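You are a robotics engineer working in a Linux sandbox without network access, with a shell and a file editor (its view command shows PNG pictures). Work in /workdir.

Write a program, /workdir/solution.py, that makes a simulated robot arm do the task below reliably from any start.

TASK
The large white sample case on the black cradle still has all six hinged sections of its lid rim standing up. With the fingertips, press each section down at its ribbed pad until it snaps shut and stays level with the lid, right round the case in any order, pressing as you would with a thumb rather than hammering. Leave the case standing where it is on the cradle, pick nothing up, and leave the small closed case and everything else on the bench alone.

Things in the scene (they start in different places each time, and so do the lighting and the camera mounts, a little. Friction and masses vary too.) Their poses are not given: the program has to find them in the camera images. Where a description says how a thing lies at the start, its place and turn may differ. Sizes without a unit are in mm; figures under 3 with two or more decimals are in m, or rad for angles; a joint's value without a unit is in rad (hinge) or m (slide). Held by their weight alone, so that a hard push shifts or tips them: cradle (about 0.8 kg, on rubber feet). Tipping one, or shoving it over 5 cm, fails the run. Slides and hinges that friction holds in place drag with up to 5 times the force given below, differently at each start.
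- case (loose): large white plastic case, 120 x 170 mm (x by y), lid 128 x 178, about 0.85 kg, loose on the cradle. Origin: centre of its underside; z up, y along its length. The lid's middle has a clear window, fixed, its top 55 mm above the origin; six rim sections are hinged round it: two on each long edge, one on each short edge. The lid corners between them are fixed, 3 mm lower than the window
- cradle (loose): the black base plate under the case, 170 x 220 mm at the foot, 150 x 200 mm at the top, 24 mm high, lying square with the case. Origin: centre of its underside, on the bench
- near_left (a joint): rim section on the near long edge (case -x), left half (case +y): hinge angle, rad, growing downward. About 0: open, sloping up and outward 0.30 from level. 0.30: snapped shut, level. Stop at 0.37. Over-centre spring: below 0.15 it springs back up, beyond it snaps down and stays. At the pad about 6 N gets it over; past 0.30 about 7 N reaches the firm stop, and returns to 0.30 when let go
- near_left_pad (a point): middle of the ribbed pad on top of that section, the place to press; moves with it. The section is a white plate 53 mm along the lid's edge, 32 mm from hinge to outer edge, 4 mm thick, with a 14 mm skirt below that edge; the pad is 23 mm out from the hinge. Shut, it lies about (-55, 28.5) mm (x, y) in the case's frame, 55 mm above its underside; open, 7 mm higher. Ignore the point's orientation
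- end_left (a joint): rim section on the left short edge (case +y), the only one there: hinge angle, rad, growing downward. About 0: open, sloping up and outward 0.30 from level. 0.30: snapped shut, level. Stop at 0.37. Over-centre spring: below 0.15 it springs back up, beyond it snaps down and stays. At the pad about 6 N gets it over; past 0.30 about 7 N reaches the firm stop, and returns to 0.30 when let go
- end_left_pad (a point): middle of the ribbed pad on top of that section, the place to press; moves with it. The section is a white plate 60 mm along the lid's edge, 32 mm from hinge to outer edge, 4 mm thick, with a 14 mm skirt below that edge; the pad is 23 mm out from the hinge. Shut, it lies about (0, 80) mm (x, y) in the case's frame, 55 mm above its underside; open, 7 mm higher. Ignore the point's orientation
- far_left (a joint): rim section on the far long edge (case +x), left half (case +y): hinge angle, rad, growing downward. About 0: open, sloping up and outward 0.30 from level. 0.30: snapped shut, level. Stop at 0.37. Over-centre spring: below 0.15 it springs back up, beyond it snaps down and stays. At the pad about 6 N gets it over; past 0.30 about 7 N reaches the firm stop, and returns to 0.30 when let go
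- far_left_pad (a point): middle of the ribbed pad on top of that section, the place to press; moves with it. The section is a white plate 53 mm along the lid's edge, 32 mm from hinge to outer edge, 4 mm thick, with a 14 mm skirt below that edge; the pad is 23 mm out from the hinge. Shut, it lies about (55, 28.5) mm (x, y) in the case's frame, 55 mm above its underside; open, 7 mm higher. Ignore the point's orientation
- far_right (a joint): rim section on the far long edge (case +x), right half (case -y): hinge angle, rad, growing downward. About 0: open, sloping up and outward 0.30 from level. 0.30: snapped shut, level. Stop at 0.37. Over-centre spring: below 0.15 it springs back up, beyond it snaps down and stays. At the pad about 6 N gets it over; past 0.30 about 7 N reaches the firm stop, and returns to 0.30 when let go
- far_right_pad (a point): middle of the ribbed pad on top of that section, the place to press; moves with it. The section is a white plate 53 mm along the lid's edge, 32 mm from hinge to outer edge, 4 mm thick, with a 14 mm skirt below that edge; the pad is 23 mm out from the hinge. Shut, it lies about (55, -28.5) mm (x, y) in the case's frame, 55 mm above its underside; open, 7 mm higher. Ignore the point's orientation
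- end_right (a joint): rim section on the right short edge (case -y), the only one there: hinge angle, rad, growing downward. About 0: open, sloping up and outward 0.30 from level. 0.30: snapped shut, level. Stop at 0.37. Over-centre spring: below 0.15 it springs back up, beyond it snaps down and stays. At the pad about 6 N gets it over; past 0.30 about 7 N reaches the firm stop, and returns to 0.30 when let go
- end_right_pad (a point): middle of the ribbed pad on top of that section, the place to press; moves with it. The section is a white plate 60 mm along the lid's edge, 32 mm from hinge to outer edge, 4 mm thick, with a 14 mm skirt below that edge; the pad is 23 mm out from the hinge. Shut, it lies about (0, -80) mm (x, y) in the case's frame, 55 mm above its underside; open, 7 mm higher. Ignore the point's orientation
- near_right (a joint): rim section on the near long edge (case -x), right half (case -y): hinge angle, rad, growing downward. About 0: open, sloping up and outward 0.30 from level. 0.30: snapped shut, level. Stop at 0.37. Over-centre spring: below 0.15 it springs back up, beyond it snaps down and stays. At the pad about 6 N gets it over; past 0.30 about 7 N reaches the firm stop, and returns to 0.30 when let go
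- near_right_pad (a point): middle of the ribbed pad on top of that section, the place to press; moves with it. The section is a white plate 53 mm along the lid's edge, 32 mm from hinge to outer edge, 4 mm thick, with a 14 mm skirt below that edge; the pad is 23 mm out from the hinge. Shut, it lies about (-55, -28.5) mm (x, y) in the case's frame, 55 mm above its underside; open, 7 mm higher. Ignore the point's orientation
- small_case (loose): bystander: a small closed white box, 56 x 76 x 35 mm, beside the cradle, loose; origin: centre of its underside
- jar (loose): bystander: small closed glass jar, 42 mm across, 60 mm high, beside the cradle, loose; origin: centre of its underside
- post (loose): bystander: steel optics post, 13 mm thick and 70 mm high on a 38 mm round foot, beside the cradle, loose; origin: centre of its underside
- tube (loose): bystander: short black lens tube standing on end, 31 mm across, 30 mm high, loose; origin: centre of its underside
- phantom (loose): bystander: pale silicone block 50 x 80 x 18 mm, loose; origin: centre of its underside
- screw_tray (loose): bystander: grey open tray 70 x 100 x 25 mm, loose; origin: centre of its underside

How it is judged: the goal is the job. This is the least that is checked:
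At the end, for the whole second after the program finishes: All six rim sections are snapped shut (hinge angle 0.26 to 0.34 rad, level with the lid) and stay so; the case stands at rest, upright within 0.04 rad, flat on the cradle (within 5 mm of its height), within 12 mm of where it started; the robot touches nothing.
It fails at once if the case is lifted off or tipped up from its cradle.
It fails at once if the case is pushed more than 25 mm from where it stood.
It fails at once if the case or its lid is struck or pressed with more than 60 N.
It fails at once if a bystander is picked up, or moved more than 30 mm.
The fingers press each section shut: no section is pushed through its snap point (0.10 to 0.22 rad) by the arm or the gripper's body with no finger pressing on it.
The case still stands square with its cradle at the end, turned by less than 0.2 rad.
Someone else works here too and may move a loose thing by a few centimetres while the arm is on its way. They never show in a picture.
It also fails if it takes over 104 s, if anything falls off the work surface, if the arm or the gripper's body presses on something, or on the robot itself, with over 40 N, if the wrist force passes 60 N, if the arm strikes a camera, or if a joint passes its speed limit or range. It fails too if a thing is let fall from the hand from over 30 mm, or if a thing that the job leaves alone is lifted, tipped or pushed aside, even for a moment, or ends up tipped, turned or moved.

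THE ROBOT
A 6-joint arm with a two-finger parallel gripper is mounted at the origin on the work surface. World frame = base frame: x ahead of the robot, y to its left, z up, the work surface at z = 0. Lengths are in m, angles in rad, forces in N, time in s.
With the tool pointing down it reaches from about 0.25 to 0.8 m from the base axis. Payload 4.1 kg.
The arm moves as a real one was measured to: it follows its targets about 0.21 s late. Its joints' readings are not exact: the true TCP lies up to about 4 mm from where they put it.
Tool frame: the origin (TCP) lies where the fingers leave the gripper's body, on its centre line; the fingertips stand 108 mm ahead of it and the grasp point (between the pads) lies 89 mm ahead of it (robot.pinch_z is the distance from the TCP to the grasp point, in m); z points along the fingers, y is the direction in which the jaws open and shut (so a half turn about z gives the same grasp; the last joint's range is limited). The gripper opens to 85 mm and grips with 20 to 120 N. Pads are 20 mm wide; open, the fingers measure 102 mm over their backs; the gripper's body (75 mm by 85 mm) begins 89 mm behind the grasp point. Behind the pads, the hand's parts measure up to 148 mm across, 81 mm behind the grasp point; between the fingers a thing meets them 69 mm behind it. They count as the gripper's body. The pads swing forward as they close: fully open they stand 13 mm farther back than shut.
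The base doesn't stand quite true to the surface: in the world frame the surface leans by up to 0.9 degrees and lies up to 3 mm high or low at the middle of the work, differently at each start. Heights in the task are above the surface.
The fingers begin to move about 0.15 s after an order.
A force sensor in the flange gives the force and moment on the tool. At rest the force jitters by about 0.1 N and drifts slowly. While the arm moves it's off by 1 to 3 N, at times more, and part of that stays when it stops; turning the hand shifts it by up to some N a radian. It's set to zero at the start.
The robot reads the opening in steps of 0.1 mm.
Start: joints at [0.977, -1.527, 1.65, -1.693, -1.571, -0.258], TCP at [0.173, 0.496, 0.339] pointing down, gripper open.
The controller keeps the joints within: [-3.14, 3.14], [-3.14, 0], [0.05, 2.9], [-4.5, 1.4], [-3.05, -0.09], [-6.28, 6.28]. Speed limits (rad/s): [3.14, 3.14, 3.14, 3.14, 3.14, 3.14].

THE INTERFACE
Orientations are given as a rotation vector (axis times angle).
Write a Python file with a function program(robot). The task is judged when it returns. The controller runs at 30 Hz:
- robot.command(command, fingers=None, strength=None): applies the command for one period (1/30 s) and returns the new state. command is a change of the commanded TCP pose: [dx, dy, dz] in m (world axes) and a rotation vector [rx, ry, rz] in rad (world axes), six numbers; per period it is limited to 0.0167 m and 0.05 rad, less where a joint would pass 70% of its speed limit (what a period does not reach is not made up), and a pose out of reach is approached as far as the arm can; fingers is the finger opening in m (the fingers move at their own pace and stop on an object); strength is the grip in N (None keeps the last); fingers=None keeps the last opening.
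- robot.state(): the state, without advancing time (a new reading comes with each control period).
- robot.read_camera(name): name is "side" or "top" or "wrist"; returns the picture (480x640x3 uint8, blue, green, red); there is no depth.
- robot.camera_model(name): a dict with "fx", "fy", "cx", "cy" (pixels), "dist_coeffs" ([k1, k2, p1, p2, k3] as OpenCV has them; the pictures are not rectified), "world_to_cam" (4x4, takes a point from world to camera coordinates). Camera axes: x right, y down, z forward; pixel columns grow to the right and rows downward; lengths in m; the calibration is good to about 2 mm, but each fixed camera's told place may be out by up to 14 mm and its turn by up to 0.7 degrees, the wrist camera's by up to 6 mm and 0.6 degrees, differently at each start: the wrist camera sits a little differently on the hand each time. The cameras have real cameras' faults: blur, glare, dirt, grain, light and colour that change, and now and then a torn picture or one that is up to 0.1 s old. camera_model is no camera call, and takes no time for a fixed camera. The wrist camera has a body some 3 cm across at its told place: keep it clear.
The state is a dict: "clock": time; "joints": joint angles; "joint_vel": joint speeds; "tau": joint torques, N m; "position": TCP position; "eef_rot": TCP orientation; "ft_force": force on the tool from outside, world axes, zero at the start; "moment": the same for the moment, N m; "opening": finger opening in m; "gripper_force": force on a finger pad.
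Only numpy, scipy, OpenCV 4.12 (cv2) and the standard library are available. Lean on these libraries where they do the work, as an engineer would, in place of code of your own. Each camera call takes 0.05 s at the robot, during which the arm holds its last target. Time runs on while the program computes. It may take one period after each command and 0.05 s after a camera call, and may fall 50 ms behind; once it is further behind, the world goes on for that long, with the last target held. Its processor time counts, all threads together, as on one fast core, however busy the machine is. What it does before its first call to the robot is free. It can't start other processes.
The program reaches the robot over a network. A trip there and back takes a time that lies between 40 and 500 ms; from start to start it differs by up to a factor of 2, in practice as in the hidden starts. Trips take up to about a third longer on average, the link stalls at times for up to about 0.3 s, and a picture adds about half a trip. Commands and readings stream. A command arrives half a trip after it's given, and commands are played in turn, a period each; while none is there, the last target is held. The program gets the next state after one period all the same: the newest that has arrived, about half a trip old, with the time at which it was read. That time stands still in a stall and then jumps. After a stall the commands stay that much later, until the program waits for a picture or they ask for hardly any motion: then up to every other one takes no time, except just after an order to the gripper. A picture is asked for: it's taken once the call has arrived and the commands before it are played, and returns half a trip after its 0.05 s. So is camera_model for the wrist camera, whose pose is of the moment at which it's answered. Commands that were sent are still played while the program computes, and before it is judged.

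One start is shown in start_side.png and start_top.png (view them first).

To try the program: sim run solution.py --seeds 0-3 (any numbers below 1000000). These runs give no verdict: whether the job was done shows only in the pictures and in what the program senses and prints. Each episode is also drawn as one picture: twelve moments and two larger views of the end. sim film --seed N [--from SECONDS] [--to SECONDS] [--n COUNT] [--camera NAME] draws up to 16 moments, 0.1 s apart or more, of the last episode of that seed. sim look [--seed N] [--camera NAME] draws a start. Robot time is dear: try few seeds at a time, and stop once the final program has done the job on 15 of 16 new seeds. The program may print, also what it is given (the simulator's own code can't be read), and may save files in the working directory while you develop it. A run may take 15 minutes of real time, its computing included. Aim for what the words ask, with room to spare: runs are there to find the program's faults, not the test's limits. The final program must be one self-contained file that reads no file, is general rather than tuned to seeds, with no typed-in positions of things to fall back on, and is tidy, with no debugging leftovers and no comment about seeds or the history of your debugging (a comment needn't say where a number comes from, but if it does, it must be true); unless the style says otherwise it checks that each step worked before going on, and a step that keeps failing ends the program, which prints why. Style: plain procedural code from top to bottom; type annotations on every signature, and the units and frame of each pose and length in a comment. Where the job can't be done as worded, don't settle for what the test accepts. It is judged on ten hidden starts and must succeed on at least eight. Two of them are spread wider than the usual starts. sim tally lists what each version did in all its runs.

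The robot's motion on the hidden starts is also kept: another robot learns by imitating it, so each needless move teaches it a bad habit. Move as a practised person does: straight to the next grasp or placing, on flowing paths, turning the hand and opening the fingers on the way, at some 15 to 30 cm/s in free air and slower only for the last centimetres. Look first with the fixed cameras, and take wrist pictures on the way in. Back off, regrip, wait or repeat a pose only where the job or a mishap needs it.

View /workdir/start_side.png

View /workdir/start_top.png

```bash
cd /workdir; ls -la; sim --help; sim run --help; sim look --help; sim film --help; nproc; python3 -V
```

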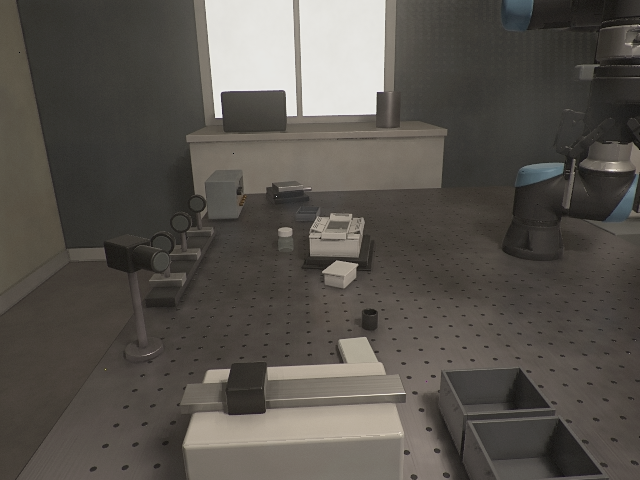

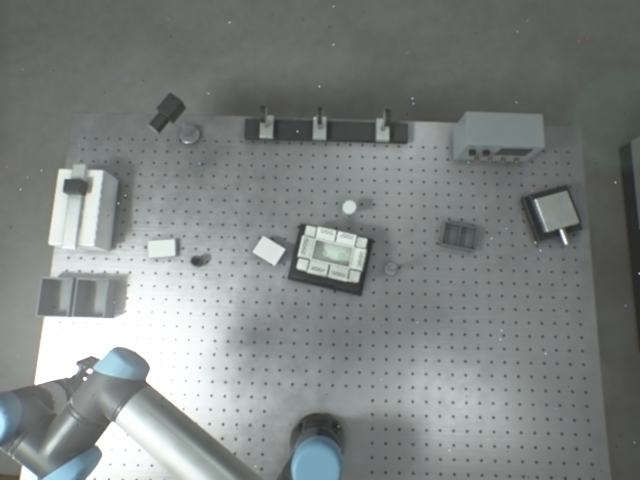

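```text
total 676
drwxr-xr-x  3 agent agent   4096 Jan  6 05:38 .
drwxr-xr-x 23 root  root    4096 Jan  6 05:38 ..
drwxr-xr-x  2 agent agent   4096 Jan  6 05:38 pics
-rw-r--r--  1 agent agent 369136 Jan  1  1970 start_side.png
-rw-r--r--  1 agent agent 307122 Jan  1  1970 start_top.png
usage: sim [-h] {run,look,film,tally} ...

positional arguments:
  {run,look,film,tally}

options:
  -h, --help            show this help message and exit
usage: sim run [-h] [--seeds SEEDS] [--film] program

positional arguments:
  program

options:
  -h, --help     show this help message and exit
  --seeds SEEDS
  --film
usage: sim look [-h] [--seed SEED] [--camera CAMERA]

options:
  -h, --help       show this help message and exit
  --seed SEED
  --camera CAMERA
usage: sim film [-h] [--seed SEED] [--from START] [--to STOP] [--n N]
                [--camera CAMERA]

options:
  -h, --help       show this help message and exit
  --seed SEED
  --from START
  --to STOP
  --n N
  --camera CAMERA
4
Python 3.13.15
```

```bash
cd /workdir; for s in 1 2 3 4 5 6; do sim look --seed $s --camera top; done; sim look --seed 1 --camera wrist; ls pics; sim tally
```

```text
picture: /workdir/pics/look_1.png
picture: /workdir/pics/look_2.png
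picture: /workdir/pics/look_3.png
picture: /workdir/pics/look_4.png
picture: /workdir/pics/look_5.png
picture: /workdir/pics/look_6.png
picture: /workdir/pics/look_7.png
look_1.png
look_2.png
look_3.png
look_4.png
look_5.png
look_6.png
look_7.png
no runs yet
```

```bash
cd /workdir; python3 -c "
import cv2,numpy as np
I=[cv2.imread(f'pics/look_{i}.png') for i in range(1,8)]
print([i.shape for i in I])
cv2.imwrite('m.png',np.vstack([np.hstack(I[:3]),np.hstack(I[3:6])]))"
```

View /workdir/m.png

View /workdir/pics/look_7.png

```text
[(480, 640, 3), (480, 640, 3), (480, 640, 3), (480, 640, 3), (480, 640, 3), (480, 640, 3), (480, 640, 3)]
```

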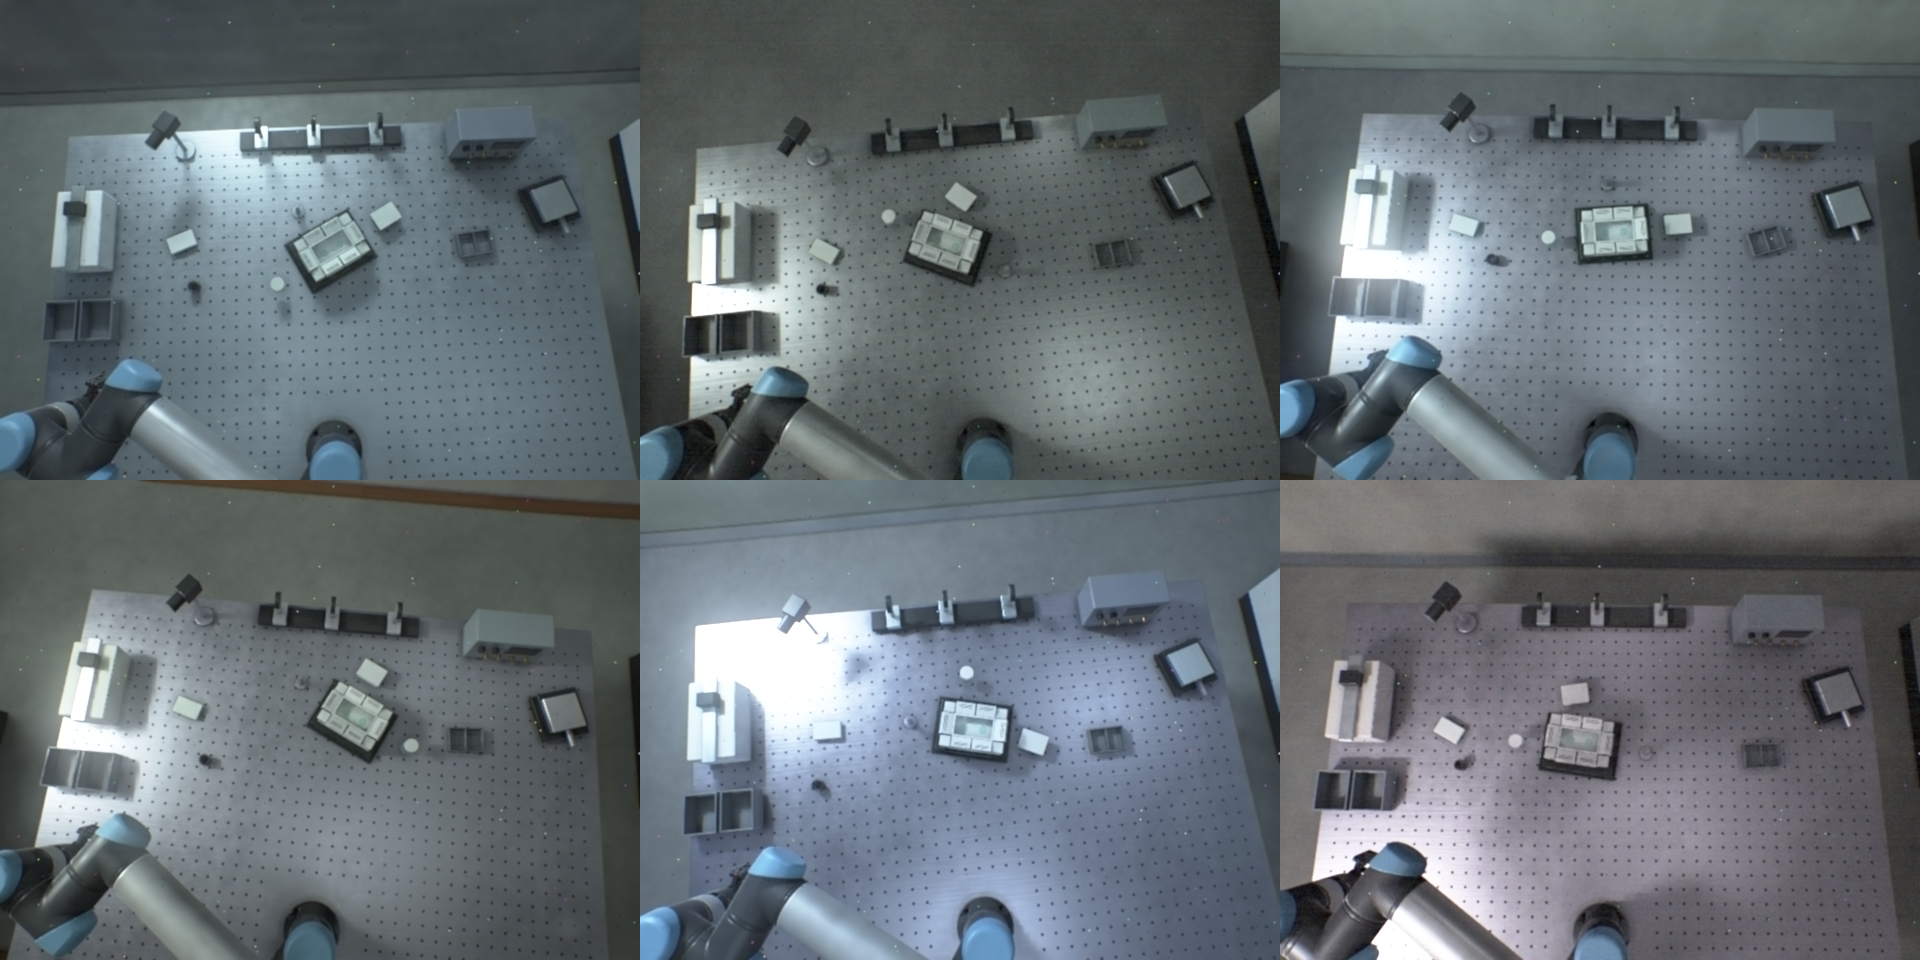

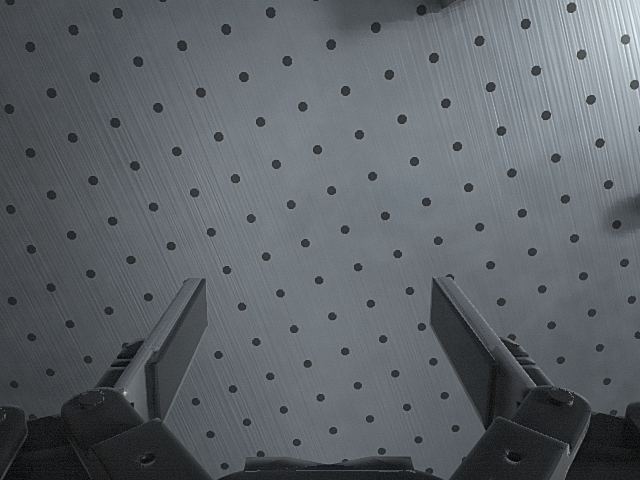

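```bash
cd /workdir; mkdir -p data; cat > p0.py <<'E'
import numpy as np, pickle, time
def program(robot):
    np.set_printoptions(precision=4,suppress=True)
    s=robot.state(); print(s, robot.pinch_z)
    d={'s':s}
    for n in ['top','side','wrist']:
        d[n]=(robot.read_camera(n),robot.camera_model(n)); print(n,d[n][1],robot.state()['clock'])
    pickle.dump(d,open('data/p0_%d.pkl'%(d['top'][0].sum()),'wb'))
E
sim run p0.py --seeds 1; ls data
```

```text
seed 1: ran (2.68 s)
  peaks (forces smoothed over 0.04 s; joint_speed as a share of its limit): {'wrist_N': 0.02, 'joint_speed': 0.0}
  printed:
    {'clock': 0.0, 'joints': array([ 0.9769, -1.5271,  1.6496, -1.6932, -1.5708, -0.2581]), 'joint_vel': array([-0.0001,  0.0005, -0.0017, -0.0003,  0.0026,  0.001 ]), 'tau': array([ -0.3749, -24.5094, -23.0134,  -2.5385,  -0.0209,   0.0035]), 'position': array([0.173 , 0.4957, 0.3389]), 'eef_rot': array([ 2.5614,  1.8189, -0.0002]), 'ft_force': array([0., 0., 0.]), 'moment': array([0.006 , 0.004 , 0.0022]), 'gripper_force': 0.0, 'opening': 0.085392} 0.0889
    top {'fx': 439.7733333333333, 'fy': 439.7733333333333, 'cx': 319.5, 'cy': 239.5, 'dist_coeffs': array([-0.05,  0.06,  0.  ,  0.  ,  0.  ]), 'world_to_cam': array([[-0.0392, -0.9991, -0.0134,  0.0563],
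           [-0.979 ,  0.0411, -0.1996,  0.5565],
           [ 0.2   ,  0.0053, -0.9798,  1.1823],
           [ 0.    ,  0.    ,  0.    ,  1.    ]])} 0.2583
    side {'fx': 461.06, 'fy': 460.9133333333333, 'cx': 322.09999999999997, 'cy': 239.18666666666664, 'dist_coeffs': array([ 0.0076, -0.0499, -0.0001, -0.0005,  0.0331]), 'world_to_cam': array([[-0.9977,  0.0672, -0.0062,  0.5582],
           [ 0.0263,  0.3034, -0.9525,  0.0513],
           [-0.0621, -0.9505, -0.3045,  1.2318],
           [ 0.    ,  0.    ,  0.    ,  1.    ]])} 0.6083
    wrist {'fx': 485.0, 'fy': 485.0, 'cx': 310.5, 'cy': 219.0, 'dist_coeffs': array([ 0.16, -0.22,  0.  ,  0.  ,  0.  ]), 'world_to_cam': array([[ 0.9441, -0.3295,  0.0002,  0.0068],
           [-0.3192, -0.9144,  0.2489,  0.476 ],
           [-0.0818, -0.2351, -0.9685,  0.5569],
           [ 0.    ,  0.    ,  0.    ,  1.    ]])} 1.2417
1 run
p0_100445899.pkl
```

```bash
cd /workdir; cat > t.py <<'E'
import numpy as np,pickle,glob,cv2
from scipy.spatial.transform import Rotation as R
np.set_printoptions(precision=4,suppress=True)
d=pickle.load(open(glob.glob('data/p0*')[0],'rb'))
T=np.eye(4);T[:3,:3]=R.from_rotvec(d['s']['eef_rot']).as_matrix();T[:3,3]=d['s']['position']
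print(T);print(np.linalg.inv(T)@np.linalg.inv(d['wrist'][1]['world_to_cam']))
for n in('top','side'):print(np.linalg.inv(d[n][1]['world_to_cam'])[:3,3])
cv2.imwrite('m.png',np.hstack([cv2.resize(d['top'][0][180:320,260:400],None,fx=5,fy=5,interpolation=cv2.INTER_CUBIC),cv2.resize(d['side'][0][170:310,250:390],None,fx=5,fy=5,interpolation=cv2.INTER_CUBIC)]))
E
python3 t.py
```

View /workdir/m.png

```text
[[ 0.3295  0.9441 -0.0001  0.173 ]
 [ 0.9441 -0.3295 -0.0001  0.4957]
 [-0.0001 -0.     -1.      0.3389]
 [ 0.      0.      0.      1.    ]]
[[-0.     -0.9685 -0.2488  0.0746]
 [ 1.     -0.0001  0.0002 -0.0069]
 [-0.0002 -0.2488  0.9685 -0.0821]
 [ 0.      0.      0.      1.    ]]
[0.3105 0.0271 1.2703]
[0.6321 1.1177 0.4273]
```

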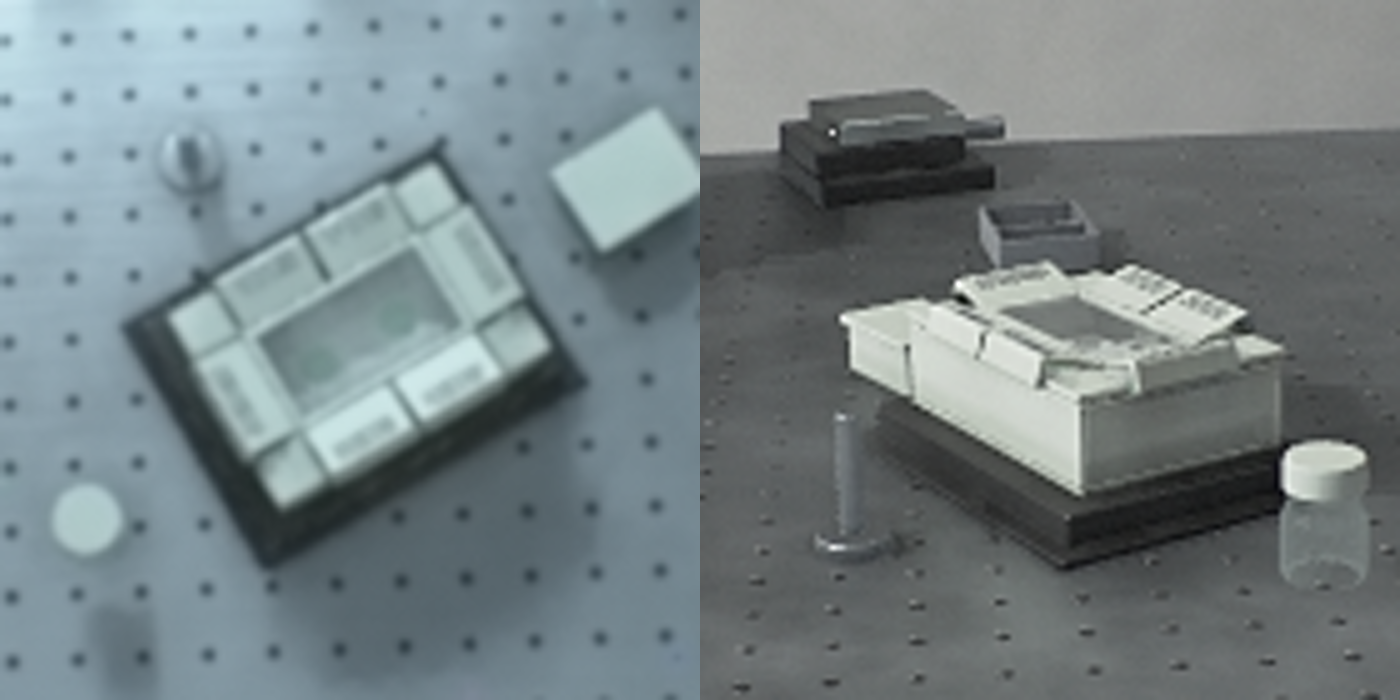

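```bash
cd /workdir; cat > lib0.py <<'E'
import numpy as np, cv2
from scipy.spatial.transform import Rotation as R
def project(P,cam):
    T=cam['world_to_cam'];p=P@T[:3,:3].T+T[:3,3]
    x=p[...,0]/p[...,2];y=p[...,1]/p[...,2];k1,k2,p1,p2,k3=cam['dist_coeffs'];r=x*x+y*y;g=1+r*(k1+r*(k2+r*k3))
    return np.stack([cam['fx']*(x*g+2*p1*x*y+p2*(r+2*x*x))+cam['cx'],cam['fy']*(y*g+p1*(r+2*y*y)+2*p2*x*y)+cam['cy']],-1)
def coarse(img,cam):
    st=.003
    xs=np.arange(.15,.95,st);ys=np.arange(-.55,.55,st)
    X,Y=np.meshgrid(xs,ys,indexing='ij')
    uv=project(np.stack([X,Y,X*0+.08],-1),cam).astype(np.float32)
    g=cv2.remap(cv2.cvtColor(img,cv2.COLOR_BGR2GRAY),uv,None,cv2.INTER_LINEAR,borderMode=cv2.BORDER_REPLICATE).astype(np.float32)
    a=np.arange(-42,43)*st;A,B=np.meshgrid(a,a,indexing='ij');best=(-1,)
    for yaw in np.radians(np.arange(-90,90,5)):
        u=abs(A*np.cos(yaw)+B*np.sin(yaw));v=abs(-A*np.sin(yaw)+B*np.cos(yaw))
        t=((u<.064)&(v<.089))*1.-.35*((u<.026)&(v<.051));m=(u<.074)&(v<.099)
        r=np.nan_to_num(cv2.matchTemplate(g,t.astype(np.float32),cv2.TM_CCOEFF_NORMED,mask=m.astype(np.float32)),posinf=0,neginf=0)
        i,j=np.unravel_index(r.argmax(),r.shape)
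        if r[i,j]>best[0]:best=(r[i,j],xs[i+42],ys[j+42],yaw)
    return best
E
cat > t.py <<'E'
from lib0 import *
import pickle,glob,time
d=pickle.load(open(glob.glob('data/p0*')[0],'rb'))
for i in range(1,7):
    t=time.process_time();print(coarse(cv2.imread(f'pics/look_{i}.png'),d['top'][1]),time.process_time()-t)
E
python3 t.py
```

```text
(np.float32(0.77515286), np.float64(0.5340000000000004), np.float64(0.002000000000000446), np.float64(0.5235987755982988)) 0.380652487
(np.float32(0.78070486), np.float64(0.5520000000000004), np.float64(0.07400000000000051), np.float64(-0.3490658503988659)) 0.36800153199999985
(np.float32(0.8132987), np.float64(0.5790000000000004), np.float64(-0.006999999999999562), np.float64(0.0)) 0.368032331
(np.float32(0.7897041), np.float64(0.5640000000000004), np.float64(-0.06099999999999961), np.float64(-0.6108652381980153)) 0.36935279099999985
(np.float32(0.845765), np.float64(0.5340000000000004), np.float64(-0.0009999999999995568), np.float64(-0.17453292519943295)) 0.3681545210000001
(np.float32(0.7503641), np.float64(0.5010000000000003), np.float64(0.09200000000000053), np.float64(-0.17453292519943295)) 0.3748559339999997
```

```bash
cd /workdir; cat lib0.py > p1.py; cat >> p1.py <<'E'
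import pickle
def program(robot):
    np.set_printoptions(precision=4,suppress=True)
    s=robot.state(); d={'s':s,'w':[]}
    d['top']=(robot.read_camera('top'),robot.camera_model('top'))
    def shot():
        i=robot.read_camera('wrist');s=robot.state();d['w'].append((i,robot.camera_model('wrist'),s))
    shot()
    sc,x,y,yaw=coarse(*d['top']);print(sc,x,y,yaw)
    cur=[s['position'].copy(),R.from_rotvec(s['eef_rot'])]
    Rz=R.from_euler('z',yaw);Rt=Rz*R.from_euler('x',np.pi)
    def go(p,r,T):
        n=int(T*30);u=np.linspace(0,1,n+1);w=np.diff(u**3*(10-15*u+6*u*u))
        dp=np.r_[p-cur[0],(r*cur[1].inv()).as_rotvec()]
        for k in w:robot.command(dp*k,fingers=0.0)
        for k in range(15):robot.command(np.zeros(6))
        cur[:]=p,r
    c=np.array([x,y,.079+.108])
    go(c+Rz.apply([-.05,.028,.09]),Rt,3);shot();print(cur[0],robot.state()['position'],robot.state()['opening'])
    go(c+Rz.apply([-.05,.028,.03]),Rt,1);shot()
    go(c+Rz.apply([.05,.028,.03]),Rt,1);shot()
    go(c+Rz.apply([.0,-.05,.06]),R.from_euler('z',np.pi/2)*Rt,2.5);shot()
    d['side']=(robot.read_camera('side'),robot.camera_model('side'))
    go(c+Rz.apply([.05,.0,.09]),R.from_euler('z',np.pi*.99)*Rt,2.5);shot()
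    pickle.dump(d,open('data/p1_%d.pkl'%(d['top'][0].sum()),'wb'))
E
sim run p1.py --seeds 1-3; cat > t.py <<'E'
from lib0 import *
import pickle,glob,os
F=sorted(glob.glob('data/p1*'),key=os.path.getmtime)
D=[pickle.load(open(f,'rb')) for f in F]
cv2.imwrite('m.png',np.vstack([np.hstack([d['w'][i][0] for i in (1,2,3)]) for d in D]))
E
python3 t.py
```

View /workdir/m.png

```text
seed 1: ran (18.76 s, 0.38 s of it while the program computed)
  peaks (forces smoothed over 0.04 s; joint_speed as a share of its limit): {'wrist_N': 0.57, 'joint_speed': 0.4}
  printed:
    0.7760544 0.5340000000000004 0.002000000000000446 0.5235987755982988
    [0.4767 0.0012 0.277 ] [0.4767 0.0013 0.277 ] 0.0
seed 2: ran (19.47 s, 0.38 s of it while the program computed)
  peaks (forces smoothed over 0.04 s; joint_speed as a share of its limit): {'wrist_N': 0.58, 'joint_speed': 0.39}
  printed:
    0.7789538 0.5730000000000004 0.05300000000000049 -0.4363323129985824
    [0.5395 0.0995 0.277 ] [0.5395 0.0995 0.277 ] 0.0
seed 3: ran (20.64 s, 0.37 s of it while the program computed)
  peaks (forces smoothed over 0.04 s; joint_speed as a share of its limit): {'wrist_N': 0.57, 'joint_speed': 0.4}
  printed:
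    0.83230394 0.5700000000000004 -0.009999999999999565 0.08726646259971647
    [0.5177 0.0135 0.277 ] [0.5178 0.0135 0.277 ] 0.0
seed 1 drawn, picture: /workdir/pics/film_4_1.png
seed 2 drawn, picture: /workdir/pics/film_4_2.png
seed 3 drawn, picture: /workdir/pics/film_4_3.png
3 run
```

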